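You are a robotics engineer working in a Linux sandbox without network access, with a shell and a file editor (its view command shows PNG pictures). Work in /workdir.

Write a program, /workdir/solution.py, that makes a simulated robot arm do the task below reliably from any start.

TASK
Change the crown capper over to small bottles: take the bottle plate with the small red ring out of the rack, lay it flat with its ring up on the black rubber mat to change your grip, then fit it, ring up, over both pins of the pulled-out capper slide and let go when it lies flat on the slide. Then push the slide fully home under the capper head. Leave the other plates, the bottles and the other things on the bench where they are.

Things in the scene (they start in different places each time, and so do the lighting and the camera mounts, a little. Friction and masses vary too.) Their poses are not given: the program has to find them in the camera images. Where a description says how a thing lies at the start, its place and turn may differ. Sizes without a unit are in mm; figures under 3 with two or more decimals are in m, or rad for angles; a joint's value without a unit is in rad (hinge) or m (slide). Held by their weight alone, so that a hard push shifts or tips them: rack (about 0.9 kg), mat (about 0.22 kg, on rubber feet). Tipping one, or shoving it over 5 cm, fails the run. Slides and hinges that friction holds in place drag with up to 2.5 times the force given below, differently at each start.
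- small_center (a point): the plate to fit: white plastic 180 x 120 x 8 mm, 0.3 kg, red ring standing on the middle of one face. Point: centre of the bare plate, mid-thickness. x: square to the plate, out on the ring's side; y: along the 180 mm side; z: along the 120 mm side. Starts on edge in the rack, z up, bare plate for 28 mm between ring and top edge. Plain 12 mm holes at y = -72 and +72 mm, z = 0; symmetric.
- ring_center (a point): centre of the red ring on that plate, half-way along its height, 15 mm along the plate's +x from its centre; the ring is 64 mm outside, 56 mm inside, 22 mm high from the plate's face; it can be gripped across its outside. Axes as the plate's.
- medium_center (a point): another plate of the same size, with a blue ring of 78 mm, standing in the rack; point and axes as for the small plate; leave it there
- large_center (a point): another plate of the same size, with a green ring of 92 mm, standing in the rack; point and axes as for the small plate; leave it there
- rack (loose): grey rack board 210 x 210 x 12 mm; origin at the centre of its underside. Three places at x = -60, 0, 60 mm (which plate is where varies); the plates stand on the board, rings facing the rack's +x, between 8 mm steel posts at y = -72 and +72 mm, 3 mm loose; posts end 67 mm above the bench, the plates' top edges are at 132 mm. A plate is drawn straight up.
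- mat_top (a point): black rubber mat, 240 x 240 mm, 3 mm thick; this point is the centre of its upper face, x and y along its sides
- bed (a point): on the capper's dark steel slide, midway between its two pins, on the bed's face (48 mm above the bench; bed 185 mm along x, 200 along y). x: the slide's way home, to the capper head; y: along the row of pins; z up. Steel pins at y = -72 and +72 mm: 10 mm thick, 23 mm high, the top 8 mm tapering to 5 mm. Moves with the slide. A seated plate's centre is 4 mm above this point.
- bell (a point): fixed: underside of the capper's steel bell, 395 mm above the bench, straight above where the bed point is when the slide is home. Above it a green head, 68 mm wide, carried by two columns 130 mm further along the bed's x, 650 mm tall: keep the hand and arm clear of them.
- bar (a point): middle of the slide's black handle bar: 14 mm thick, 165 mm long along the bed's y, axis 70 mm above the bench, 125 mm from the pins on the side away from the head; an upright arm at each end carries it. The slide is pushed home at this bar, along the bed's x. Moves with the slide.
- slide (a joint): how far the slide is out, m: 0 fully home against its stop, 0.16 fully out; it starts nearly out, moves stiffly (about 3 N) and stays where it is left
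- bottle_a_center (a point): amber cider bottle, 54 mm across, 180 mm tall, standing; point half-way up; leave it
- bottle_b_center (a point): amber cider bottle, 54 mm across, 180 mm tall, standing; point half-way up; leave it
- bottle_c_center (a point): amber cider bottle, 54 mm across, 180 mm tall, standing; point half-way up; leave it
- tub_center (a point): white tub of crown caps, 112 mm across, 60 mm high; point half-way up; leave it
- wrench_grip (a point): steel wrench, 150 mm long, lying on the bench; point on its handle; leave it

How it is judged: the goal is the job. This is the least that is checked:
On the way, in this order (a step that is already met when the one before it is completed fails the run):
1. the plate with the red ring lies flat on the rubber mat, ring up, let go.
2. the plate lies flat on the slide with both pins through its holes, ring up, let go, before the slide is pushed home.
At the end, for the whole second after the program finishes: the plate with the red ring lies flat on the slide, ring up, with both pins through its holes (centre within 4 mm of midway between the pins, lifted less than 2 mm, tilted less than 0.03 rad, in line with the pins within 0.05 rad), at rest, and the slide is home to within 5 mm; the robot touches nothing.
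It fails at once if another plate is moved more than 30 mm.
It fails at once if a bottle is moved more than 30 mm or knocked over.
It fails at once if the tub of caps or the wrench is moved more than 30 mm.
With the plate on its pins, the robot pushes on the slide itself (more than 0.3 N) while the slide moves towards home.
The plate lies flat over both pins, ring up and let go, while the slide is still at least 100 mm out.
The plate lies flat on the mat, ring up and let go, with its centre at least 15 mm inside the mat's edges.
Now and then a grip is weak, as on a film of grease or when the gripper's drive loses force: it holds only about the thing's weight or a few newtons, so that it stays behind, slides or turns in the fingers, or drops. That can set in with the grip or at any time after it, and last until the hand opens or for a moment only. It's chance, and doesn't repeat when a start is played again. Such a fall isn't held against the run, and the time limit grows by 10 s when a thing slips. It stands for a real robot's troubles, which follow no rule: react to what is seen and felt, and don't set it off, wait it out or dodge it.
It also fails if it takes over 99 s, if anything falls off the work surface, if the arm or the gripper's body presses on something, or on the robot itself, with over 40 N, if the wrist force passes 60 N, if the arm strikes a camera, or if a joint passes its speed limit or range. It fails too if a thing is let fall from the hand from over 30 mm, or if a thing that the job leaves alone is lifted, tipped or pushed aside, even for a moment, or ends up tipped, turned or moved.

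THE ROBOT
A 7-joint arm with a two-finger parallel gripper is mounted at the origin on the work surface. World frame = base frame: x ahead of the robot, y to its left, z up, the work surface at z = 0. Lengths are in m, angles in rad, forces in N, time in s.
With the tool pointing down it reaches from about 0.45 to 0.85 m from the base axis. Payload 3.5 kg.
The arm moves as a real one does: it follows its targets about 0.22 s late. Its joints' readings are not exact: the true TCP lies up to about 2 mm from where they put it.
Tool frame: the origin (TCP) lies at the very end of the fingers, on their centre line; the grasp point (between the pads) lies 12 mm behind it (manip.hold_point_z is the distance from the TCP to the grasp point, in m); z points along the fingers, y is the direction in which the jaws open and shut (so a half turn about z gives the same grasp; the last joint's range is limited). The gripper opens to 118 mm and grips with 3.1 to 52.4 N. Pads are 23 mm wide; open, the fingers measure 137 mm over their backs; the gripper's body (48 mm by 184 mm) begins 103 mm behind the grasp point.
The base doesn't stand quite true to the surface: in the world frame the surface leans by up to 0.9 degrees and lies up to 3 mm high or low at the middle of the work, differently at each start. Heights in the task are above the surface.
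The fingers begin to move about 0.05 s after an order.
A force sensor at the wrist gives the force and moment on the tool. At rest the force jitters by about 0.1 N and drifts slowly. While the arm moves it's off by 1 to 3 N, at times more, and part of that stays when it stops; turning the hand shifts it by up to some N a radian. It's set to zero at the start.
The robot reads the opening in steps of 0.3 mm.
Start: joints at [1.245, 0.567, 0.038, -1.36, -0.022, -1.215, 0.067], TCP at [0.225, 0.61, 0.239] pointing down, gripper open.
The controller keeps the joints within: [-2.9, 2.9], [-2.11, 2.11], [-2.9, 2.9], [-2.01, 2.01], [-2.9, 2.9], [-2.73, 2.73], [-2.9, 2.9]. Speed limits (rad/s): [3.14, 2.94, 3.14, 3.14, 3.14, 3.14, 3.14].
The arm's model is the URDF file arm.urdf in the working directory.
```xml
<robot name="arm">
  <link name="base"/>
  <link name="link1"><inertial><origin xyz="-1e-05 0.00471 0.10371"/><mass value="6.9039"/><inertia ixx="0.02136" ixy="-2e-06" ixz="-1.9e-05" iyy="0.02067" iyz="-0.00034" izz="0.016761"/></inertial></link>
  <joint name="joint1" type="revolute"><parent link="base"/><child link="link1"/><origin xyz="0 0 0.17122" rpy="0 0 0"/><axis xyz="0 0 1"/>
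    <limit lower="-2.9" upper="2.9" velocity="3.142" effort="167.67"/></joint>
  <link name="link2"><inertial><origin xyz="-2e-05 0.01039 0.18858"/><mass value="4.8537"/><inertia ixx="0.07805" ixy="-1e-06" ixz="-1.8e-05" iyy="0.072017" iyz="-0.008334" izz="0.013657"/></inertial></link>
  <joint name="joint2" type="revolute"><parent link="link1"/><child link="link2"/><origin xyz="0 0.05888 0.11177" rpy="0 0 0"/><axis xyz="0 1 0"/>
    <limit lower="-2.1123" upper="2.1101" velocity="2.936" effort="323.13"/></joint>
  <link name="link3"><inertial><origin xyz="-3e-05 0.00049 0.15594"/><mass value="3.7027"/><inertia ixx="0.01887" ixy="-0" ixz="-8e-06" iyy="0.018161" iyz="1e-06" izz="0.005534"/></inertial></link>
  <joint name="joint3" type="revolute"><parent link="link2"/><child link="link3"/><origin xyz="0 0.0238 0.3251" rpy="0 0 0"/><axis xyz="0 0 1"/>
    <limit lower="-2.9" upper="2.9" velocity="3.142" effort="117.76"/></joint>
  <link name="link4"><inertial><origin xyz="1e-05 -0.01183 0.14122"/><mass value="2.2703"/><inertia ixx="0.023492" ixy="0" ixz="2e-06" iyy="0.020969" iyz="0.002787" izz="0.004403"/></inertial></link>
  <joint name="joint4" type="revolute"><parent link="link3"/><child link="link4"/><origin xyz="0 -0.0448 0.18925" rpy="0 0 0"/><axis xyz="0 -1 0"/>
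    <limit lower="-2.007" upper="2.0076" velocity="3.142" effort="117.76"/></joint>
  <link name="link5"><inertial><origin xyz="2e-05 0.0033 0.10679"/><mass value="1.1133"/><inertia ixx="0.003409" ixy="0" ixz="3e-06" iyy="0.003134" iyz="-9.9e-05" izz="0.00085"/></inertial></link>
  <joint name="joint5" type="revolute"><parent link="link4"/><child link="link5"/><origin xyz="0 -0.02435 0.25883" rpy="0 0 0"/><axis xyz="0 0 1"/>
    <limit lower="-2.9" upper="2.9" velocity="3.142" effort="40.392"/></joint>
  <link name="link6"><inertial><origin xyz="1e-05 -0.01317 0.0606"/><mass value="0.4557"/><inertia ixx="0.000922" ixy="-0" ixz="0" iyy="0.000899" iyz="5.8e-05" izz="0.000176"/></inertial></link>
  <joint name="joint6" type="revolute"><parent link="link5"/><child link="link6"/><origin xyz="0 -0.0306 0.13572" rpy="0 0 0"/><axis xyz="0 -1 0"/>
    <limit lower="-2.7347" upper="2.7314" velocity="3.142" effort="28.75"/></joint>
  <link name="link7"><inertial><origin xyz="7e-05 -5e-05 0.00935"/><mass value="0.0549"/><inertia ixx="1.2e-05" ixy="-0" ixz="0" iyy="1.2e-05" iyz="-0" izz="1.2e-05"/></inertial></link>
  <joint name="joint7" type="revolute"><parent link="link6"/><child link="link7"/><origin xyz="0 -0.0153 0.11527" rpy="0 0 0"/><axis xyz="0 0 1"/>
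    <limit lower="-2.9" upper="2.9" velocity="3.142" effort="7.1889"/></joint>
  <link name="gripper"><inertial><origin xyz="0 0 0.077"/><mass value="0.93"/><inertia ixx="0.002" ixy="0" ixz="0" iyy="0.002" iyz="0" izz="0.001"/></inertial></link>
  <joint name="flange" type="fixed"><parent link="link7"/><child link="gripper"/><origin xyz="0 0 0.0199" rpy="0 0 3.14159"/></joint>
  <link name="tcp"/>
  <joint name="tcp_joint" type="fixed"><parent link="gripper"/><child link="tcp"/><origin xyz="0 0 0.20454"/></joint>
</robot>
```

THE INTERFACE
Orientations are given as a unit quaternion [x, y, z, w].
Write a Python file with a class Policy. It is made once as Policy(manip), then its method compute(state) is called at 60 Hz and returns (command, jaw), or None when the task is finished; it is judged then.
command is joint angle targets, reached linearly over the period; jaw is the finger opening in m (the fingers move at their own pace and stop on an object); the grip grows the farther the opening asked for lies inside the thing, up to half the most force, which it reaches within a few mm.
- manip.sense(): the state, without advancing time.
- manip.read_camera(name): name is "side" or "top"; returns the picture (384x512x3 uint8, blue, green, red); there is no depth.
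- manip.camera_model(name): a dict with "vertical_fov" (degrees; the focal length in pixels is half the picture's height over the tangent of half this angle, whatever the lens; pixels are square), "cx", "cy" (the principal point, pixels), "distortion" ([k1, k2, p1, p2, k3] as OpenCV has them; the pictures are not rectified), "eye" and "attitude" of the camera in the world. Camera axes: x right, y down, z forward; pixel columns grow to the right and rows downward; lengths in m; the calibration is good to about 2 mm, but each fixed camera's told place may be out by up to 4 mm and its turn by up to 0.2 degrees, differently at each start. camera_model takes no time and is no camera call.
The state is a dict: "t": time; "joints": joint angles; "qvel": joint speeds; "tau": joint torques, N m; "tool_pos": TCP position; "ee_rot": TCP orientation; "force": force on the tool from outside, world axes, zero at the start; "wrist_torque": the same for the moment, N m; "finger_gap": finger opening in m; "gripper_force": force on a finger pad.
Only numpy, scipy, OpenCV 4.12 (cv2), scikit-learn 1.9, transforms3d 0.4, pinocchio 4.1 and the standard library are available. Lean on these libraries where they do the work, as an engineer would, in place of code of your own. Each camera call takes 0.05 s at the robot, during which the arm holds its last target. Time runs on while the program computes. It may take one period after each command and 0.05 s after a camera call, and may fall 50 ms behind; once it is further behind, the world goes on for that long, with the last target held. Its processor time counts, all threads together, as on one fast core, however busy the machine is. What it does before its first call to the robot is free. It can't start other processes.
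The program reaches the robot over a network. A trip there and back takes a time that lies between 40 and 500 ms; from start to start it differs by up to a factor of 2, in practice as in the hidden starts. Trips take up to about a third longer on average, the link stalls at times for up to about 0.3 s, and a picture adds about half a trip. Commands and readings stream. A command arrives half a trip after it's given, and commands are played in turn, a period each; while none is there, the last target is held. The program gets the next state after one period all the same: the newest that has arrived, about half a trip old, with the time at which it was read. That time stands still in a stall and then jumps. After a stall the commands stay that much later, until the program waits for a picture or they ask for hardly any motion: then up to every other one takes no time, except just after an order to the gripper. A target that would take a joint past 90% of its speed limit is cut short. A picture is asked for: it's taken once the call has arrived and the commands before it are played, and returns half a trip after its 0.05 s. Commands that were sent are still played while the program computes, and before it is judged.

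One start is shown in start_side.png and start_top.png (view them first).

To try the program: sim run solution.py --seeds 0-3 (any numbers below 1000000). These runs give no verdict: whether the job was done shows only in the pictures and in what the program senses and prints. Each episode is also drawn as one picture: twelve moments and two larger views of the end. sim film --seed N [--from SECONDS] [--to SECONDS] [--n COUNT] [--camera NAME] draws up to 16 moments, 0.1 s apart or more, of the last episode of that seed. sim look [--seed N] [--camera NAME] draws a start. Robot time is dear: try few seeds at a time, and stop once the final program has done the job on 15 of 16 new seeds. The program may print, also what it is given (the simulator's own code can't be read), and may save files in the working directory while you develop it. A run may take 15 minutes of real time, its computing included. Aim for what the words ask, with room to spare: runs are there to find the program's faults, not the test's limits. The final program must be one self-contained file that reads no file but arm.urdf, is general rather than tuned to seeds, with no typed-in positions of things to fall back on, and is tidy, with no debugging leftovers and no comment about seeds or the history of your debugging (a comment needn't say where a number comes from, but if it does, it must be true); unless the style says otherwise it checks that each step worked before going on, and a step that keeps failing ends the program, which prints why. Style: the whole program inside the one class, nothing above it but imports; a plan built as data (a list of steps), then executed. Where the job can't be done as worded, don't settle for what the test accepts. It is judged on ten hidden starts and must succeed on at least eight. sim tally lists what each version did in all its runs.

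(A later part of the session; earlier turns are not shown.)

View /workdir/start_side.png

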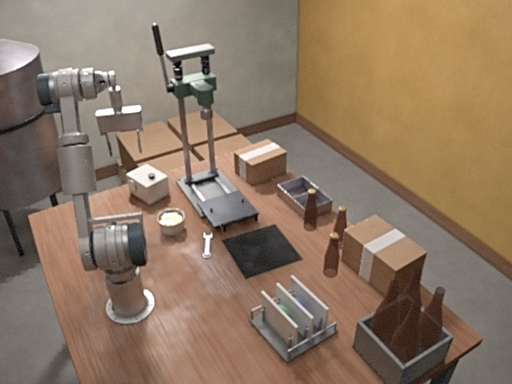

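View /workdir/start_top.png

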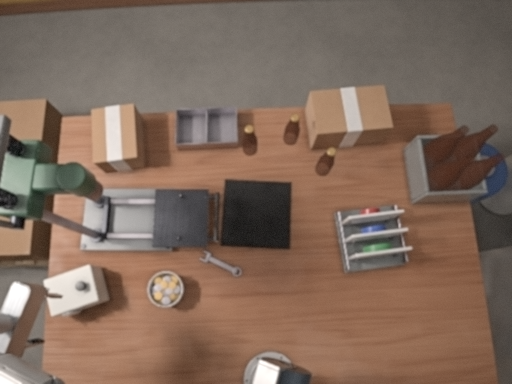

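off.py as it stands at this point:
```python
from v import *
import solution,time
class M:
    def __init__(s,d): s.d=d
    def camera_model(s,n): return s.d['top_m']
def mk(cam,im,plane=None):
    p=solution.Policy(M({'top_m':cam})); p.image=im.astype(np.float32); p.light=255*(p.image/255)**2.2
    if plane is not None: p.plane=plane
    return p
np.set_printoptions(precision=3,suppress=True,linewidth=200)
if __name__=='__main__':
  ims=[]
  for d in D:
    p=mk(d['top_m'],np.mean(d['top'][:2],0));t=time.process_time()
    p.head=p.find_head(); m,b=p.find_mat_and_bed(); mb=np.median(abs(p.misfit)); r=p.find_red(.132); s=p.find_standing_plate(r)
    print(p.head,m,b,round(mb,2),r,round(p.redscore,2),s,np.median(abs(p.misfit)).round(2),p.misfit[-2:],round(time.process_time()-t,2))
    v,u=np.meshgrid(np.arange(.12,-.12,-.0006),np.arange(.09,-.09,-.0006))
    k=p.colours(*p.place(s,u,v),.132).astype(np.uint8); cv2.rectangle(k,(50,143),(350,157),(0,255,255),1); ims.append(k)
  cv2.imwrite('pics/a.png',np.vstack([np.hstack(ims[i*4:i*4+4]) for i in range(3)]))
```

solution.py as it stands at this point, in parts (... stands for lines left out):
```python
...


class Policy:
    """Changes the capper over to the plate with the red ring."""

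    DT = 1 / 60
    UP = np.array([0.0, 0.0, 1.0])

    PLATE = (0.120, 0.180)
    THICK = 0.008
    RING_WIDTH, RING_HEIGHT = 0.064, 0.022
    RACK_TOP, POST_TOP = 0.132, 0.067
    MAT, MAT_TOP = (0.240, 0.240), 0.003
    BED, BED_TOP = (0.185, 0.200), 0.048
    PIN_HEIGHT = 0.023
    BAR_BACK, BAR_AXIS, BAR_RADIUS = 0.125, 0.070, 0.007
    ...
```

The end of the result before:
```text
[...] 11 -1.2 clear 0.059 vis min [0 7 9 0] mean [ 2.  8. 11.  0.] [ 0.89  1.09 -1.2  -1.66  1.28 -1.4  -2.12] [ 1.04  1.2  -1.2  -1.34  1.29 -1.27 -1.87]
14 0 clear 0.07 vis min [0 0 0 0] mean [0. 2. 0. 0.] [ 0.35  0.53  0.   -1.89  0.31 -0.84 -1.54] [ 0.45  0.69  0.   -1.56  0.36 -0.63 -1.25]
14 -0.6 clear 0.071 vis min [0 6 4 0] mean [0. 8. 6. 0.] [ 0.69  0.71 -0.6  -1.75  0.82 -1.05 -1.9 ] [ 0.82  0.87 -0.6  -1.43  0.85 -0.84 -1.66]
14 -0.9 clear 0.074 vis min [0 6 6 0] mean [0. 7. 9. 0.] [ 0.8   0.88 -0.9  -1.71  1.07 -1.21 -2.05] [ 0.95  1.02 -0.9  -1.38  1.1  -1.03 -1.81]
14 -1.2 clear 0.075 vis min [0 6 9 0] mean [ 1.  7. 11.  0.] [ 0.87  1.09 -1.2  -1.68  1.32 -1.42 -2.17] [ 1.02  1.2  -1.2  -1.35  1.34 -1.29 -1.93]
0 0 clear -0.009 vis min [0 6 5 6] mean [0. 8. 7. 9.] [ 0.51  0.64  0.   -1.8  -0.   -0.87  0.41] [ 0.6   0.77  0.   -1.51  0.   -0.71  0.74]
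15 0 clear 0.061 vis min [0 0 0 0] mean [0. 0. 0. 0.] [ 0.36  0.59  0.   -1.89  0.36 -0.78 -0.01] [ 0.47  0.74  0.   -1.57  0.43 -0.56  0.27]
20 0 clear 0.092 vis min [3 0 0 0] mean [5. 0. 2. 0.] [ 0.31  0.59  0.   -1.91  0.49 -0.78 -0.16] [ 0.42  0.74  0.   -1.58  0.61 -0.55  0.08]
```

```bash
cd /workdir; cat > solution.py <<'E'
from collections import Counter, deque

import cv2
import numpy as np
import pinocchio as pin
from scipy.optimize import least_squares
from scipy.spatial.transform import Rotation


class Policy:
    """Changes the capper over to the plate with the red ring.

    A frame is (x, y, yaw) of a thing as the top camera sees it. A flat plate's frame has x along
    its short side; a standing plate's has x on the ring's side. Heights are above the bench.

    A pose of the hand is (x, y, z, yaw, lean, spin, swing): the fingers point down, leaning
    towards the heading `yaw`; the jaws open along that heading, turned by `spin`; `swing` is
    joint 3, which sets the elbow.

    Steps are generators of robot commands. They return None, or the reason why they failed.
    """

    DT = 1 / 60
    UP = np.array([0.0, 0.0, 1.0])
    TRIES = 3

    # Sizes of the things and of the robot.
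    PLATE, THICK = (0.120, 0.180), 0.008
    RING_WIDTH, RING_HEIGHT = 0.064, 0.022
    RACK_TOP, POST_TOP = 0.132, 0.067
    MAT, MAT_TOP = (0.240, 0.240), 0.003
    BED, BED_TOP, PIN_HEIGHT = (0.185, 0.200), 0.048, 0.023
    BAR_BACK, BAR_AXIS, STROKE = 0.132, 0.070, 0.160
    BELL = 0.395
    OPEN, FINGER, PAD = 0.118, 0.0095, 0.023
    SHOULDER, HAND = 0.283, 0.340
    NEAREST = 0.515             # shoulder to wrist, a little short of the elbow's limit

    # How the job is done.
    PINCH_DEPTH = 0.022         # fingertips below the standing plate's top edge
    LAY_LEAN = np.radians(32)   # little enough to keep the gripper's body off the mat
    RING_LEAN = np.radians(8)   # these two keep the wrist's motor clear of the capper's head
    PUSH_LEAN = np.radians(16)
    VIEW_SWING = -1.0           # takes the forearm out of the camera's view of the held plate
    HOVER = BED_TOP + PIN_HEIGHT + 0.014
    TRAVEL = 0.24
    JOINT_SPEED = 1.7

    def __init__(self, manip):
        self.manip = manip
        self.model = pin.buildModelFromUrdf("arm.urdf")
        self.data = self.model.createData()
        self.tcp = self.model.getFrameId("tcp")
        self.camera = manip.camera_model("top")
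        self.states = deque(maxlen=12)
        self.touches = []
        self.plane = np.zeros(3)    # the bench's height and slopes, as felt
        self.shift = np.zeros(2)    # from where the camera sees a thing to where the hand finds it
        self.held = None            # width of what is in the hand
        self.headroom = 0.010       # doubt about the height of what is to be gripped next

        # Each step: its name, its action, and the remedy that plans anew if it fails.
        self.plan = [
            ("survey the bench", self.survey, self.again),
            ("feel the mat", self.feel_mat, None),
            ("feel the plate's edge", self.feel_edge, self.find_plate),
            ("pinch the plate", self.pinch, self.find_plate),
            ("draw it out", self.draw_out, self.find_plate),
            ("lay it on the mat", self.lay_down, self.find_plate),
            ("check it on the mat", self.check_on_mat, self.find_plate),
            ("grip the ring", self.grip_ring, self.find_plate),
            ("carry it to the slide", self.carry_to_slide, self.find_plate),
            ("line it up", self.line_up, self.regrip),
            ("lower it over the pins", self.seat, self.realign),
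            ("check it on the pins", self.check_seated, self.find_plate),
            ("push the slide home", self.push_home, self.again),
            ("check the slide", self.check_home, None),
        ]
        self.fetch = [
            ("grip the stray plate", self.grip_ring, self.find_plate),
            ("put it on the mat", self.put_on_mat, self.find_plate),
        ]
        self.failures = Counter()
        self.runner = self.execute()

    def compute(self, state):
        self.state = state
        self.states.append(state)
        return next(self.runner, None)

    # ---- running the plan

    def execute(self):
        self.q = np.array(self.state["joints"])
        self.jaw = self.OPEN
        across = Rotation.from_quat(self.state["ee_rot"]).as_matrix()[:, 0]
        self.pose = np.r_[self.state["tool_pos"], self.bearing(across) + np.pi / 2, 0, 0, self.q[2]]
        steps = list(self.plan)
        while steps:
            name, action, remedy = steps.pop(0)
            print(f"{self.state['t']:5.1f} s: {name}")
            why = yield from self.watched(action())
            if why:
                self.failures[action] += 1
                print(f"{self.state['t']:5.1f} s: could not {name}: {why}")
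                if remedy is None or self.failures[action] >= self.TRIES:
                    print("Giving up.")
                    return
                steps = yield from remedy(action)
                if steps is None:
                    print("Giving up: the plate is not seen standing, nor lying with its ring up.")
                    return
        print("Done: the plate is on its pins and the slide is home.")

    def watched(self, step):
        """Runs a step, and breaks it off if the jaws close on nothing."""
        while self.held is None or self.state["finger_gap"] > self.held - 0.005:
            try:
                yield next(step)
            except StopIteration as end:
                return end.value
        self.held = None
        yield from self.brake()
        return "the plate slipped out of the fingers"

    def plan_from(self, action):
        return self.plan[[step[1] for step in self.plan].index(action):]

    # ---- remedies: each returns the steps to go on with

    def again(self, action):
        yield from self.wait(0.2)
        return self.plan_from(action)

    def realign(self, action):
        if self.held is None or self.failures[action] > 1:
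            return (yield from self.regrip(action))
        yield from self.move(self.raised(self.HOVER + self.tip_height), speed=0.1)
        return self.plan_from(self.line_up)

    def regrip(self, action):
        if self.held is None:
            return (yield from self.find_plate(action))
        return self.fetch[1:] + self.plan_from(self.check_on_mat)

    def find_plate(self, action):
        """Looks from either side for the plate, and goes on from wherever it is."""
        sides = [self.rack_side, -self.rack_side]
        if action in (self.feel_edge, self.pinch, self.draw_out):
            sides.reverse()
        for side in sides:
            yield from self.stand_aside(side)
            plate, face = self.find_stray_plate()
            if plate is not None:
                self.plate, self.face, self.headroom = plate, face, 0.022
                if face < 0.02 and self.on_mat(plate):
                    return self.plan_from(self.check_on_mat)
                if action != self.check_seated and self.on_pins(self.find_flat_plate(self.BED_TOP)):
                    return self.plan_from(self.check_seated)
                return self.fetch + self.plan_from(self.check_on_mat)
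            slot = self.find_standing_plate()
            if slot is not None:
                self.headroom = 0.010 if np.linalg.norm(slot[:2] - self.slot[:2]) < 0.008 else 0.06
                self.slot = slot
                return self.plan_from(self.feel_edge)
        return None

    # ---- steps

    def survey(self):
        yield from self.look()
        self.head = self.find_head()
        self.mat, self.bed = self.find_mat_and_bed()
        self.slot = self.find_standing_plate()
        for name, frame in (("mat", self.mat), ("slide", self.bed), ("plate with the red ring", self.slot)):
            if frame is None:
                return f"the {name} is not seen"
        self.bed_start = self.bed
        self.rack_side = np.sign(self.bearing(self.slot) - self.bearing(self.mat))

        # The plate will lean back towards the rack: leave room for the hand, and stay within reach.
        between = self.mat[:2] - self.slot[:2]
        self.lay_yaw = self.nearest(self.mat[2], self.bearing(between), np.pi / 2)
        ahead = self.heading(self.lay_yaw)[:2]
        spot = self.mat[:2] + np.clip(0.34 - between @ ahead, 0, 0.025) * ahead
        wrist = spot - self.HAND * np.sin(self.RING_LEAN) * ahead
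        self.lay_spot = spot + max(0, self.NEAREST - np.linalg.norm(wrist)) * self.heading(self.bearing(wrist))[:2]
        print("DBG", self.head, self.mat, self.bed, self.slot, self.lay_spot)

    def feel_mat(self):
        self.jaw = 0.0
        inside = [self.at(0.46 * self.heading(self.bearing(spot)), self.TRAVEL, self.bearing(spot) + np.pi / 2)
                  for spot in (self.pose, self.head)]
        spot = self.lay_spot + 0.015 * self.heading(self.bearing(self.lay_spot))[:2]
        yield from self.move(*inside, self.at(spot, 0.16, self.lay_yaw),
                             self.at(spot, self.MAT_TOP + 0.010, self.lay_yaw))
        touch = yield from self.probe(-self.UP, 0.022, rebound=0.004)
        if touch is None:
            return "nothing is felt where the mat should be"
        self.refit_bench(touch, self.MAT_TOP)

    def feel_edge(self):
        """Finds the height of the standing plate's top edge with shut fingers."""
        self.jaw = 0.0
        spot, yaw = self.slot[:2] + self.shift, self.slot[2]
        above = self.RACK_TOP + self.headroom
        yield from self.move(self.raised(above + 0.05), self.at(spot, above + 0.05, yaw), self.at(spot, above, yaw))
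        touch = yield from self.probe(-self.UP, self.headroom + 0.022, rebound=0.005)
        if touch is None:
            return "nothing is felt where the edge should be"
        if len(self.touches) < 2:
            self.refit_bench(touch, self.RACK_TOP)
            slot = self.find_standing_plate()
            self.slot = self.slot if slot is None else slot
        self.edge_z = touch[2]
        yield from self.wait(0.3)

    def pinch(self):
        """Grips the top edge, moving over to where the first finger meets it so as not to shove the rack."""
        normal = self.heading(self.slot[2])
        self.jaw = 0.034
        spot = self.slot[:2] + self.shift + 0.002 * normal[:2]
        yield from self.move(np.r_[spot, self.edge_z + 0.005, self.slot[2], 0, 0, 0])
        if (yield from self.probe(-self.UP, 0.005 + self.PINCH_DEPTH, speed=0.02, limit=4, rebound=0.008)) is not None:
            return "a finger struck something on the way down"
        self.jaw = 0.030
        yield from self.move(self.moved(-0.002 * normal))
        for _ in range(4):
            yield from self.settle()
            rest, side = self.mean("wrist_torque"), 0.0
            while self.state["finger_gap"] > self.THICK + 0.0015 and abs(side) < 0.12:
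                if self.fresh():
                    self.jaw = max(self.jaw - 0.014 * self.DT, self.THICK)
                yield self.command()
                side = np.cross(self.UP, self.mean("wrist_torque", 2) - rest) @ normal
            slack = self.state["finger_gap"] - self.THICK
            if slack <= 0.0015:
                break
            self.jaw = self.THICK + max(0.005, slack - 0.004)
            yield from self.move(self.moved(np.sign(side) * normal * slack / 2))
        yield from self.set_jaw(0.0)
        print("DBG", self.pose[:2] - self.slot[:2], self.mean("wrist_torque") - rest, self.state["finger_gap"])
        if abs(self.state["finger_gap"] - self.THICK) > 0.003:
            return "the jaws did not close on the plate's thickness"
        self.shift = self.pose[:2] - self.slot[:2]
        self.held = self.THICK

    def draw_out(self):
        """Straight up past the posts, lengthwise out from between its neighbours, and over the mat, leaning."""
        yield from self.move(self.moved((self.POST_TOP + 0.008) * self.UP), speed=0.1)
        yield from self.wait(0.3)
        along = self.heading(self.nearest(self.slot[2] + np.pi / 2, self.lay_yaw, np.pi))
        self.foot = np.r_[self.lay_spot + self.PLATE[0] / 2 * self.heading(self.lay_yaw)[:2],
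                          self.level(self.lay_spot) + self.MAT_TOP]
        above = self.leaning(np.pi / 2 - self.LAY_LEAN, self.PINCH_DEPTH, self.THICK)
        above[2] += 0.075
        yield from self.move(self.within_reach(self.moved(0.20 * along)), self.within_reach(above))

    def leaning(self, slope, overlap, gap):
        """The pose in which the plate, its foot on the mat, rests `overlap` up the lower finger."""
        ahead = self.heading(self.lay_yaw)
        fingers = np.sin(self.LAY_LEAN) * ahead - np.cos(self.LAY_LEAN) * self.UP
        across = np.cos(self.LAY_LEAN) * ahead + np.sin(self.LAY_LEAN) * self.UP
        edge = self.foot + self.PLATE[0] * (np.sin(slope) * self.UP - np.cos(slope) * ahead)
        return np.r_[edge + overlap * fingers + gap / 2 * across, self.lay_yaw, self.LAY_LEAN, 0, 0]

    def lay_down(self):
        """Sets the plate's foot on the mat, opens, and lets it down on the lower finger like a lid."""
        steep, ahead = np.pi / 2 - self.LAY_LEAN, self.heading(self.lay_yaw)
        expected = self.leaning(steep, self.PINCH_DEPTH, self.THICK)
        yield from self.move(expected + [0, 0, 0.03, 0, 0, 0, 0])
        touch = yield from self.probe(-self.UP, 0.04, speed=0.014)
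        self.held = None
        slid = 0.0 if touch is None else np.clip((touch[2] - expected[2]) / np.cos(self.LAY_LEAN), 0, 0.016)
        print("DBG slid", slid, touch is None)
        self.foot += slid * np.sin(self.LAY_LEAN) * ahead
        first, last = self.PINCH_DEPTH - slid, 0.007
        flat = np.arcsin((0.004 + self.FINGER * np.sin(self.LAY_LEAN) + last * np.cos(self.LAY_LEAN)) / self.PLATE[0])
        offset = self.pose - self.leaning(steep, first, self.THICK)
        gaps = deque([self.THICK] * 10)     # the fingers answer sooner than the arm
        for s in self.ease(np.linspace(0, 1, int(2.6 / self.DT))):
            gaps.append(self.THICK + min(1, s / 0.8) * (self.OPEN - self.THICK))
            self.pose = self.leaning(steep + s * (flat - steep), first + s * (last - first), gaps[-1]) + (1 - s) * offset
            self.jaw = gaps.popleft()
            yield self.command()
        yield from self.move(self.moved(-0.014 * ahead), speed=0.03)

    def check_on_mat(self):
        yield from self.stand_aside(self.rack_side)
        self.plate, self.face, self.headroom = self.find_flat_plate(self.MAT_TOP), self.MAT_TOP + self.THICK, 0.005
        if not self.on_mat(self.plate):
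            return "it is not seen lying on the mat with its ring up"
        bed = self.find_bed(self.bed, 0.018, [self.bed[2]])
        self.bed = self.bed if bed is None else bed
        print("DBG", self.plate, self.bed)

    def grip_ring(self):
        """Feels for the plate's face on both sides of the ring, and closes just above it."""
        yaw = self.nearest(self.plate[2], self.bed[2], np.pi)
        spin = -np.pi / 2 if yaw - self.bed[2] > 0.5 else np.pi / 2
        corner = self.PAD / 2 * np.sin(self.RING_LEAN)
        spot = self.plate[:2] + self.shift + 0.001 * self.heading(yaw)[:2]
        self.jaw = 0.1
        yield from self.move(*(self.at(spot, height, yaw, self.RING_LEAN, spin)
                               for height in (0.2, self.face + corner + self.headroom + 0.002)))
        touch = yield from self.probe(-self.UP, 2 * self.headroom + 0.006, rebound=0.003)
        if touch is None:
            return "the plate's face is not felt"
        self.tip_height = self.THICK + self.pose[2] - touch[2] + corner
        print("DBG face", touch[2] - corner - self.level(spot) - self.face)
        self.jaw = 0.085
        yield from self.set_jaw(self.RING_WIDTH - 0.012, speed=0.04)
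        if abs(self.state["finger_gap"] - self.RING_WIDTH) > 0.004:
            return "the jaws did not close on the ring's width"
        self.held = self.state["finger_gap"]

    def put_on_mat(self):
        high = self.HOVER + self.tip_height + 0.07
        spot = self.lay_spot + self.shift
        yield from self.move(self.raised(high), *(self.at(spot, height, self.lay_yaw, self.RING_LEAN, self.pose[5])
                                                  for height in (high, self.MAT_TOP + self.tip_height + 0.022)))
        yield from self.probe(-self.UP, 0.03, speed=0.01, limit=6)
        self.held = None
        yield from self.set_jaw(0.1)

    def carry_to_slide(self):
        low = self.HOVER + self.tip_height
        spot = self.bed[:2] + self.shift + 0.001 * self.heading(self.bed[2])[:2]
        yield from self.move(self.raised(low + 0.02),
                             *(self.at(spot, height, self.bed[2], self.RING_LEAN, self.pose[5], self.VIEW_SWING)
                               for height in (low + 0.02, low)), speed=0.3)

    def line_up(self):
        """Compares plate and slide in the same camera, so that its calibration drops out."""
        for _ in range(4):
            yield from self.settle()
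            yield from self.look()
            plate = self.find_held_plate()
            if plate is None:
                return "the plate is not seen over the slide"
            error = self.bed - plate
            print("DBG error", error)
            target = self.pose.copy()
            target[[0, 1, 3]] += error
            yield from self.move(target)
            if np.hypot(*error[:2]) < 0.0012 and abs(error[2]) < 0.012:
                return None
        return "the plate does not come into line with the pins"

    def seat(self):
        touch = yield from self.probe(-self.UP, self.HOVER - self.BED_TOP + 0.010, speed=0.009, limit=8, give=True)
        if touch is None:
            return "the slide is not felt"
        proud = touch[2] - self.tip_height - self.BED_TOP - self.level(touch)
        print("DBG proud", proud)
        if proud > 0.012:
            return f"it stops {proud * 1000:.0f} mm above the slide"
        yield from self.wait(0.2)
        self.held = None
        yield from self.set_jaw(0.09)

    def check_seated(self):
        yield from self.stand_aside(self.rack_side)
        self.plate = self.find_flat_plate(self.BED_TOP)
        print("DBG seated", self.plate, self.bed)
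        if not self.on_pins(self.plate):
            return "it is not seen lying over both pins"

    def push_home(self):
        """Pushes the bar with shut fingers: briskly at first, then slowly until the stop is felt."""
        yaw, way = self.bed[2], self.heading(self.bed[2])
        gone = (self.plate[:2] - self.bed_start[:2]) @ way[:2]
        behind = self.BAR_BACK + self.PAD / 2
        spot = self.plate[:2] + self.shift - (behind + 0.014) * way[:2]
        self.jaw = 0.0
        start = self.at(spot, self.BAR_AXIS - 0.013, yaw, 0, np.pi / 2)
        yield from self.move(self.raised(0.17), self.at(spot, 0.17, yaw, 0, np.pi / 2), start)
        brisk = self.STROKE - 0.022 - gone
        stop = yield from self.probe(way, brisk, speed=0.04, limit=16, lean=self.PUSH_LEAN, rebound=0.005)
        if stop is None:
            stop = yield from self.probe(way, 0.055, speed=0.009, limit=8)
        yield from self.move(self.moved(-0.04 * way))
        if stop is None:
            return "the stop is not felt"
        self.travel = (stop[:2] - spot) @ way[:2] - 0.014 + gone
        print("DBG travel", self.travel)
        if self.travel < self.STROKE - 0.035:
            self.plate = np.r_[self.bed_start[:2] + self.travel * way[:2], self.plate[2]]
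            return f"it sticks after {self.travel * 1000:.0f} mm"

    def check_home(self):
        yield from self.stand_aside(self.rack_side)
        plate = self.find_flat_plate(self.BED_TOP)
        if plate is None:
            return "the plate is not seen under the head"
        along, across, turn = self.relative(plate, self.bed_start)
        print("DBG home", along, across, turn)
        if abs(along - self.travel) > 0.012 or abs(across) > 0.008 or abs(turn) > 0.05:
            return "the plate is not where the slide was pushed to"

    def stand_aside(self, side):
        """Takes the hand up and to one side of the mat, and takes a picture."""
        bearing = self.bearing(self.mat) + 0.5 * side
        radius = 0.52 if side == self.rack_side else 0.45
        aside = self.at(radius * self.heading(bearing), self.TRAVEL + 0.01, self.lay_yaw, 0, self.pose[5])
        yield from self.move(self.raised(self.TRAVEL - 0.04), aside)
        yield from self.wait(0.15)
        yield from self.look()

    def on_mat(self, plate):
        return plate is not None and abs(self.relative(plate, self.mat)[:2]).max() < 0.07

    def on_pins(self, plate):
        return plate is not None and (abs(self.relative(plate, self.bed)) < [0.0035, 0.003, 0.03]).all()

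    # ---- geometry

    @staticmethod
    def heading(angle):
        return np.array([np.cos(angle), np.sin(angle), 0.0])

    @staticmethod
    def bearing(vector):
        return np.arctan2(vector[1], vector[0])

    @staticmethod
    def nearest(angle, target, period):
        return angle + period * np.round((target - angle) / period)

    @staticmethod
    def ease(s):
        s = np.clip(s, 0, 1)
        return s - np.sin(2 * np.pi * s) / (2 * np.pi)

    @staticmethod
    def place(frame, u, v):
        c, s = np.cos(frame[..., 2]), np.sin(frame[..., 2])
        return frame[..., 0] + c * u - s * v, frame[..., 1] + s * u + c * v

    def relative(self, frame, base):
        offset = self.place(np.array([0, 0, -base[2]]), *(frame - base)[:2])
        return np.array([*offset, self.nearest(frame[2] - base[2], 0, np.pi)])

    def level(self, spot):
        """World z of the bench at a spot."""
        return self.plane[0] + self.plane[1] * spot[0] + self.plane[2] * spot[1]

    def refit_bench(self, touch, height):
        """Fits the bench's plane to the touches so far, level in the directions they leave open."""
        self.touches.append(touch - height * self.UP)
        points = np.array(self.touches)
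        centre = points.mean(axis=0)
        spread = points - centre
        slopes = np.linalg.solve(spread[:, :2].T @ spread[:, :2] + 0.005 * np.eye(2), spread[:, :2].T @ spread[:, 2])
        self.plane = np.r_[centre[2] - slopes @ centre[:2], slopes]
        print("DBG touch", touch - height * self.UP)

    def at(self, spot, height, yaw, lean=0.0, spin=0.0, swing=0.0):
        return np.array([spot[0], spot[1], height + self.level(spot), yaw, lean, spin, swing])

    def moved(self, offset):
        return self.pose + np.r_[offset, 0, 0, 0, 0]

    def raised(self, height):
        return self.moved(max(0, height + self.level(self.pose) - self.pose[2]) * self.UP)

    def within_reach(self, pose):
        """The pose, raised as far as it takes to keep the elbow off its limit."""
        radius = np.linalg.norm((pose[:3] - self.HAND * np.sin(pose[4]) * self.heading(pose[3]))[:2])
        if radius < self.NEAREST + 0.01:
            wrist = self.SHOULDER + np.sqrt((self.NEAREST + 0.01) ** 2 - radius ** 2)
            pose[2] = max(pose[2], wrist - self.HAND * np.cos(pose[4]))
        return pose

    # ---- motion

    def command(self):
        """Joint targets for the present pose, by damped least squares from the last ones."""
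        yaw, lean, spin, swing = self.pose[3:]
        turn = Rotation.from_euler("ZYZ", [yaw, -lean, spin]).as_matrix() @ [[0, -1, 0], [-1, 0, 0], [0, 0, -1]]
        for _ in range(2):
            jacobian = pin.computeFrameJacobian(self.model, self.data, self.q, self.tcp, pin.LOCAL_WORLD_ALIGNED)
            now = pin.updateFramePlacement(self.model, self.data, self.tcp)
            error = np.r_[self.pose[:3] - now.translation, pin.log3(turn @ now.rotation.T), swing - self.q[2]]
            jacobian = np.vstack([jacobian, np.eye(7)[2]])
            step = np.linalg.solve(jacobian.T @ jacobian + 1e-5 * np.eye(7), jacobian.T @ error)
            self.q = np.clip(self.q + step / max(1, abs(step).max() / 0.02),
                             self.model.lowerPositionLimit + 0.015, self.model.upperPositionLimit - 0.015)
        self.stride, self.sent = self.pose - getattr(self, "sent", self.pose), self.pose.copy()
        return self.q.copy(), float(self.jaw)

    def move(self, *poses, speed=0.35):
        """Straight legs with rounded corners, slowed where a joint would turn too fast."""
        start = self.pose.copy()
        legs = np.diff([start, *poses], axis=0)
        lengths = np.maximum(np.linalg.norm(legs[:, :3], axis=1), 0.33 * abs(legs[:, 3:]).max(axis=1))
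        spans = np.maximum(lengths / speed + 0.2, np.sqrt(1.3 * lengths / speed))
        starts = np.r_[0, np.cumsum(spans[:-1] - 0.4 * np.minimum(spans[:-1], spans[1:]))]
        t, pace = 0.0, 1.0
        while t < starts[-1] + spans[-1]:
            t += pace * self.DT
            self.pose = start + self.ease((t - starts) / spans) @ legs
            before = self.q
            yield self.command()
            pace *= min(1.03, self.JOINT_SPEED * self.DT / (abs(self.q - before).max() + 1e-9))
            pace = np.clip(pace, 0.2, 1.0)

    def brake(self):
        stride = self.stride
        for share in np.linspace(1, 0, 10):
            self.pose = self.pose + share * stride
            yield self.command()

    def wait(self, seconds):
        for _ in range(int(seconds / self.DT)):
            yield self.command()

    def settle(self):
        yield from self.wait(0.3)
        for _ in range(90):
            old, new = self.states[-8], self.states[-1]
            if (new["t"] - old["t"] > 0.06 and np.linalg.norm(new["tool_pos"] - old["tool_pos"]) < 0.0004
                    and np.linalg.norm(new["tool_pos"] - self.pose[:3]) < 0.003):
                return
            yield self.command()

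    def set_jaw(self, gap, speed=0.15):
        count = int(abs(gap - self.jaw) / speed / self.DT) + 2
        for self.jaw in np.linspace(self.jaw, gap, count):
            yield self.command()
        yield from self.hold(0.3)

    def hold(self, seconds):
        """Waits by the robot's clock, which stands still while the link stalls."""
        until = self.state["t"] + seconds
        while self.state["t"] < until:
            yield self.command()

    def fresh(self):
        return self.state["t"] > self.states[-4]["t"]

    def mean(self, key, count=8):
        return np.mean([state[key] for state in list(self.states)[-count:]], axis=0)

    def probe(self, way, distance, speed=0.008, limit=2.5, rebound=0.0003, lean=0.0, give=False):
        """Advances until the force against it grows by `limit`; returns where that was, or None.

        The hand then stands `rebound` short of there. On the way it leans over by `lean` and,
        with `give`, yields to sideways forces and to twist.
        """
        yield from self.settle()
        rest, rest_twist = self.mean("force"), self.mean("wrist_torque")[2]
        gone, idle = 0.0, 0
        while idle < 22:
            force = self.mean("force", 2) - rest
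            if -force @ way > limit:
                touch = np.array(self.state["tool_pos"])
                self.pose = self.moved(((touch - self.pose[:3]) @ way - rebound) * way)
                yield self.command()
                return touch
            if self.fresh():
                step = min(speed * self.DT, distance - gone)
                gone, idle = gone + step, idle + (step < 1e-9)
                self.pose = self.moved(step * way)
                self.pose[4] += lean * step / distance
                if give:
                    self.pose[:2] += 0.0002 * self.DT * (force - force.clip(-1, 1))[:2]
                    self.pose[3] += 0.008 * self.DT * (self.mean("wrist_torque", 2)[2] - rest_twist)
            yield self.command()
        return None

    # ---- vision

    def look(self):
        self.image = np.mean([self.manip.read_camera("top") for _ in range(2)], axis=0, dtype=np.float32)
        self.light = 255 * (self.image / 255) ** 2.2    # edges blur evenly only in linear light
        yield self.command()

    def colours(self, x, y, height, image=None):
        """The picture's colours at points given by place and height."""
        points = np.stack(np.broadcast_arrays(x, y, height + self.level((x, y))), axis=-1)
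        rays = (points - self.camera["eye"]) @ Rotation.from_quat(self.camera["attitude"]).as_matrix()
        u, v = rays[..., 0] / rays[..., 2], rays[..., 1] / rays[..., 2]
        k1, k2, p1, p2, k3 = self.camera["distortion"]
        r2 = u * u + v * v
        scale = 1 + r2 * (k1 + r2 * (k2 + r2 * k3)) + 2 * (p1 * v + p2 * u)
        focal = len(self.image) / 2 / np.tan(np.radians(self.camera["vertical_fov"]) / 2)
        pixels = np.stack([u * scale + p2 * r2, v * scale + p1 * r2], axis=-1) * focal
        pixels = (pixels + [self.camera["cx"], self.camera["cy"]]).astype(np.float32).reshape(-1, u.shape[-1], 2)
        values = cv2.remap(self.image if image is None else image, pixels, None, cv2.INTER_CUBIC,
                           borderMode=cv2.BORDER_REPLICATE)
        return values.reshape(points.shape).clip(0, 255)

    def overview(self, height, step):
        """A map of the space in front of the robot at one height, in log colours."""
        x, y = np.meshgrid(np.arange(0.2, 0.95, step), np.arange(-0.7, 0.7, step), indexing="ij")
        return x, y, np.log(self.colours(x, y, height) + 10)

    @staticmethod
    def redness(c):
        """High for red, low for the orange of wood and bottles."""
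        return np.minimum(c[..., 2] - c[..., 1], c[..., 2] + c[..., 0] - 2 * c[..., 1])

    @staticmethod
    def outline(size, count):
        """Points along a rectangle's sides, and their outward normals."""
        t, one = np.linspace(-0.8, 0.8, count), np.ones(count)
        points = np.array([(one, t), (-one, t), (t, one), (t, -one)]).transpose(0, 2, 1) * size / 2
        return points.reshape(-1, 2), np.repeat([(1.0, 0), (-1, 0), (0, 1), (0, -1)], count, axis=0)

    @staticmethod
    def candidates(centre, reach, step, yaws):
        grid = np.arange(-reach, reach + step / 2, step)
        return np.stack(np.meshgrid(centre[0] + grid, centre[1] + grid, yaws), axis=-1).reshape(-1, 1, 3)

    def match_plain(self, frames, size, height):
        """The frame in which a rectangle is most even inside and stands out most on all sides."""
        points, normals = self.outline(size, 5)
        inside, outside = (np.log(self.colours(*self.place(frames, *(points + d * normals).T), height) + 10)
                           for d in (-0.007, 0.007))
        contrast = np.linalg.norm(inside - outside, axis=2).clip(0, 0.5).reshape(-1, 4, 5).mean(axis=2)
        score = np.prod(contrast + 0.02, axis=1) ** 0.25 - 2 * inside.std(axis=1).mean(axis=1)
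        return frames[score.argmax(), 0]

    def match_white(self, frames, points, normals, height):
        """The frame in which an outline is most clearly whiter inside than outside."""
        inside, outside = (self.colours(*self.place(frames, *(points + d * normals).T), height).min(axis=2)
                           for d in (-0.004, 0.005))
        return frames[(inside - outside).clip(-10, 60).mean(axis=1).argmax(), 0]

    def fit_edges(self, frame, points, normals, height, white=False):
        """Fits an outline to the picture's edges; returns the frame and the share of points that agree."""
        levers = np.c_[normals, points[:, 0] * normals[:, 1] - points[:, 1] * normals[:, 0]]
        for reach in (0.008, 0.005, 0.005):
            steps = np.arange(-reach - 0.002, reach + 0.0021, 0.0005)
            spots = (points[:, None, None] + steps[:, None, None] * normals[:, None, None]
                     + np.array([[-0.003], [0], [0.003]]) * normals[:, None, None, ::-1])
            profile = self.colours(*self.place(frame, spots[..., 0], spots[..., 1]), height, self.light).mean(axis=2)
            fall = profile[:, :-8] - profile[:, 8:]
            slope = fall[..., :2].sum(axis=2).clip(0) if white else np.linalg.norm(fall, axis=2)
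            weight = (slope - 0.8 * slope.max(axis=1, keepdims=True)).clip(0) + 1e-9
            found = weight @ steps[4:-4] / weight.sum(axis=1)
            fit = least_squares(lambda p: (levers @ p - found) * 1000, np.zeros(3), jac=lambda p: levers * 1000,
                                loss="cauchy", x_scale=[1e-3, 1e-3, 1e-2])
            frame = np.array([*self.place(frame, *fit.x[:2]), frame[2] + fit.x[2]])
        share = np.mean((abs(fit.fun) < 2) & (slope.max(axis=1) > (6 if white else 1.5)))
        self.dbg = (share, fit.fun, slope.max(axis=1))
        return frame, share

    def find_head(self):
        x, y, c = self.overview(self.BELL + 0.075, 0.005)
        green = (c[..., 1] - np.maximum(c[..., 0], c[..., 2]) > 0.08).astype(np.float32)
        best = cv2.GaussianBlur(green, (0, 0), 8).argmax()
        return np.array([x.flat[best], y.flat[best]])

    def find_mat_and_bed(self):
        """They are the two plain dark grey patches within reach; the bed is the one nearer the head."""
        x, y, c = self.overview(self.BED_TOP / 2, 0.005)
        grey, box = c.mean(axis=2), (28, 28)
        mean = cv2.blur(grey, box)
        spread = np.sqrt((cv2.blur(grey ** 2, box) - mean ** 2).clip(0))
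        cost = cv2.blur(abs(c[..., 2] - c[..., 0]), box) + 2 * spread + 0.15 * mean + (np.hypot(x, y) > 0.8)
        spots = []
        for _ in range(2):
            best = cost.argmin()
            spots.append(np.array([x.flat[best], y.flat[best]]))
            cost = cost + (np.hypot(x - spots[-1][0], y - spots[-1][1]) < 0.18)
        bed, mat = sorted(spots, key=lambda spot: np.linalg.norm(spot - self.head))
        frames = self.candidates(mat, 0.056, 0.008, np.radians(np.arange(-45, 45, 4)))
        mat, share = self.fit_edges(self.match_plain(frames, self.MAT, self.MAT_TOP),
                                    *self.outline(self.MAT, 16), self.MAT_TOP)
        yaws = self.bearing(self.head - bed) + np.radians(np.arange(-30, 31, 3))
        return mat if share > 0.45 else None, self.find_bed(bed, 0.036, yaws)

    def find_bed(self, spot, reach, yaws):
        """Leaves out the stretches of edge that run over the capper's base or the handle's arms."""
        frame = self.match_plain(self.candidates(spot, reach, 0.006, yaws), self.BED, self.BED_TOP)
        points, normals = self.outline(self.BED, 24)
        clean = np.where(normals[:, 0] == 0, points[:, 0] < 0.005, (normals[:, 0] > 0) | (abs(points[:, 1]) < 0.055))
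        frame, share = self.fit_edges(frame, points[clean], normals[clean], self.BED_TOP)
        return frame if share > 0.45 else None

    def find_standing_plate(self):
        """The white top edge just in front of the reddest patch."""
        x, y, c = self.overview(self.RACK_TOP, 0.004)
        red = cv2.GaussianBlur(self.redness(c), (0, 0), 1.2) * (np.hypot(x, y) < 0.85)
        best = red.argmax()
        weight = (red - 0.6 * red.max()).clip(0) * (np.hypot(x - x.flat[best], y - y.flat[best]) < 0.06) + 1e-12
        ring = np.average(x, weights=weight), np.average(y, weights=weight)
        points = np.array([(self.THICK / 2, v) for v in np.linspace(-0.08, 0.08, 13)] + [(0, 0.09), (0, -0.09)])
        normals = np.array([(1.0, 0)] * 13 + [(0, 1), (0, -1)])
        frames = self.candidates(ring, 0.027, 0.003, np.radians(np.arange(-30, 31, 2)))
        frame = self.match_white(frames, points, normals, self.RACK_TOP)
        frame, share = self.fit_edges(frame, points, normals, self.RACK_TOP, white=True)
        return frame if share > 0.7 and red.max() > 0.22 else None

    def fit_flat_plate(self, support):
        """Finds the red ring as a circle, and fits the plate around it as if it lay at that height."""
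        x, y, c = self.overview(support + self.THICK + self.RING_HEIGHT / 2, 0.004)
        radius = np.hypot(*np.mgrid[-12:13, -12:13]) * 0.004
        circle = np.exp(-0.5 * ((radius - 0.030) / 0.005) ** 2).astype(np.float32)
        score = cv2.matchTemplate(self.redness(c), circle, cv2.TM_CCOEFF_NORMED)
        i, j = np.add(np.unravel_index(score.argmax(), score.shape), 12)
        frames = self.candidates((x[i, j], y[i, j]), 0.008, 0.004, np.radians(np.arange(0, 180, 3)))
        height = support + self.THICK * 0.75
        frame = self.match_white(frames, *self.outline(self.PLATE, 6), height)
        frame, share = self.fit_edges(frame, *self.outline(self.PLATE, 16), height, white=True)
        print("DBG ring", support, score.max(), share)
        return frame, share * (score.max() > 0.55)

    def find_flat_plate(self, support):
        frame, share = self.fit_flat_plate(support)
        return frame if share > 0.6 else None

    def find_stray_plate(self):
        """A plate lying ring up anywhere, and the likely height of its face."""
        frame, share = self.fit_flat_plate(self.MAT_TOP)
        support = self.MAT_TOP
        if np.linalg.norm(frame[:2] - self.bed[:2]) < 0.17:
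            support = self.BED_TOP + 0.008
            frame, share = self.fit_flat_plate(support)
        return frame if share > 0.3 else None, support + self.THICK

    def find_held_plate(self):
        """Uses the two edges that the arm leaves in view: towards the bar and towards the robot."""
        points, normals = self.outline(self.PLATE, 16)
        to_robot = np.sign(self.relative(np.zeros(3), self.bed)[1])
        seen = (normals[:, 0] < 0) | ((normals[:, 1] == to_robot) & (points[:, 0] < 0.03))
        points, normals, height = points[seen], normals[seen], self.HOVER + self.THICK / 2
        frames = self.candidates(self.bed, 0.015, 0.003, self.bed[2] + np.radians(np.arange(-14, 15, 2)))
        frame, share = self.fit_edges(self.match_white(frames, points, normals, height), points, normals, height, True)
        print("DBG held", share)
        return frame if share > 0.7 else None
E
cat > off2.py <<'E'
from off import *
for d in D:
    p=mk(d['top_m'],np.mean(d['top'][:2],0))
    p.head=p.find_head(); m,b=p.find_mat_and_bed(); db=p.dbg; s=p.find_standing_plate()
    print(m,b,round(db[0],2),np.percentile(db[2],[10,50]),s,round(p.dbg[0],2),np.median(p.dbg[2]).round(), p.fit_flat_plate(.003)[1])
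E
python3 off2.py | grep -v xxx; cat solution.py devtail.py > dev.py; sim run dev.py --seeds 20; python3 pl.py 0 70
```

View /workdir/pics/p.png

View /workdir/pics/i.png

```text
DBG ring 0.003 0.4597802 0.234375
[ 0.491 -0.008 -0.025] [0.495 0.28  1.426] 0.91 [11.693 30.937] [ 0.529 -0.333  0.001] 0.93 127.0 0.0
DBG ring 0.003 0.41739854 0.234375
[0.546 0.077 0.045] [0.565 0.328 1.708] 0.85 [11.914 19.8  ] [ 0.41  -0.312 -0.029] 1.0 146.0 0.0
DBG ring 0.003 0.39354196 0.140625
[ 0.604 -0.02   0.067] [0.557 0.271 1.506] 0.83 [ 6.26 12.39] [ 0.546 -0.33  -0.149] 1.0 107.0 0.0
DBG ring 0.003 0.4233214 0.171875
[ 0.482 -0.055  0.015] [0.544 0.259 1.616] 0.88 [ 4.122 27.701] [ 0.541 -0.326  0.087] 1.0 127.0 0.0
DBG ring 0.003 0.4054314 0.484375
[ 0.523 -0.03   0.084] [0.527 0.286 1.464] 0.8 [ 3.994 32.153] [ 0.538 -0.355 -0.059] 0.93 111.0 0.0
DBG ring 0.003 0.41797072 0.125
[ 0.522 -0.043 -0.006] [0.547 0.281 1.444] 0.8 [ 6.985 24.995] [ 0.506 -0.319  0.156] 0.93 108.0 0.0
DBG ring 0.003 0.45974183 0.046875
[0.481 0.033 0.011] [0.523 0.26  1.532] 0.88 [ 3.831 18.241] [ 0.495 -0.318  0.111] 0.93 100.0 0.0
DBG ring 0.003 0.4201061 0.265625
[ 0.592 -0.063  0.005] [0.517 0.293 1.492] 0.89 [ 8.738 27.844] [ 0.479 -0.397  0.173] 0.93 125.0 0.0
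DBG ring 0.003 0.4113866 0.25
[ 0.538 -0.067 -0.065] [0.555 0.255 1.664] 0.86 [ 3.367 31.664] [ 0.515 -0.35  -0.17 ] 0.93 117.0 0.0
DBG ring 0.003 0.44481438 0.09375
[0.531 0.047 0.081] [0.55  0.319 1.66 ] 0.7 [ 9.372 21.627] [ 0.51  -0.325 -0.078] 0.93 123.0 0.0
DBG ring 0.003 0.4089326 0.234375
[ 0.554  0.012 -0.04 ] [0.544 0.27  1.472] 0.8 [ 6.177 21.507] [ 0.61  -0.32   0.137] 0.93 107.0 0.0
DBG ring 0.003 0.4208429 0.234375
[ 0.485 -0.07  -0.051] [0.486 0.266 1.447] 0.73 [10.444 17.449] [ 0.471 -0.353  0.198] 0.93 130.0 0.0
seed 20: ran (63.45 s, 0.33 s of it while the program computed)
  peaks (forces smoothed over 0.04 s; joint_speed as a share of its limit): {'wrist_N': 39.44, 'joint_speed': 0.54}
  printed:
      0.0 s: survey the bench
    DBG [0.53 0.56] [ 0.5469 -0.0539  0.0238] [0.5261 0.3279 1.5896] [ 0.3919 -0.3753  0.0201] [ 0.5464 -0.0315]
      0.3 s: feel the mat
    DBG touch [ 0.5614 -0.0324  0.0032]
      5.5 s: feel the plate's edge
    DBG touch [ 0.3919 -0.3753  0.0045]
     10.5 s: pinch the plate
    DBG [0. 0.] [ 0.0736  0.0655 -0.0069] 0.007936
     15.9 s: draw it out
     19.6 s: lay it on the mat
    DBG slid 0.0 False
     26.7 s: check it on the mat
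    DBG ring 0.003 0.86138374 1.0
    DBG [ 0.5636 -0.0326  1.5716] [0.5256 0.3277 1.5934]
     28.6 s: grip the ring
    DBG face 0.00023866531234286587
     34.0 s: carry it to the slide
     36.0 s: line it up
    DBG held 1.0
    DBG error [ 0.0005 -0.0008  0.0125]
    DBG held 1.0
    DBG error [ 0.0004 -0.0004 -0.0025]
     38.1 s: lower it over the pins
    DBG proud -0.006807825665196509
     44.4 s: check it on the pins
    DBG ring 0.048 0.86339974 1.0
    DBG seated [0.5278 0.3269 1.5797] [0.5256 0.3277 1.5934]
     47.4 s: push the slide home
    DBG travel 0.1591603174220449
     59.2 s: check the slide
    DBG ring 0.048 0.7987742 1.0
    DBG home 0.15090784492185527 -0.0033968096619200663 -0.009490712728570605
    Done: the plate is on its pins and the slide is home.
    logs/218860105.pkl
seed 20 drawn, picture: /workdir/pics/film_15_20.png
1 run
```

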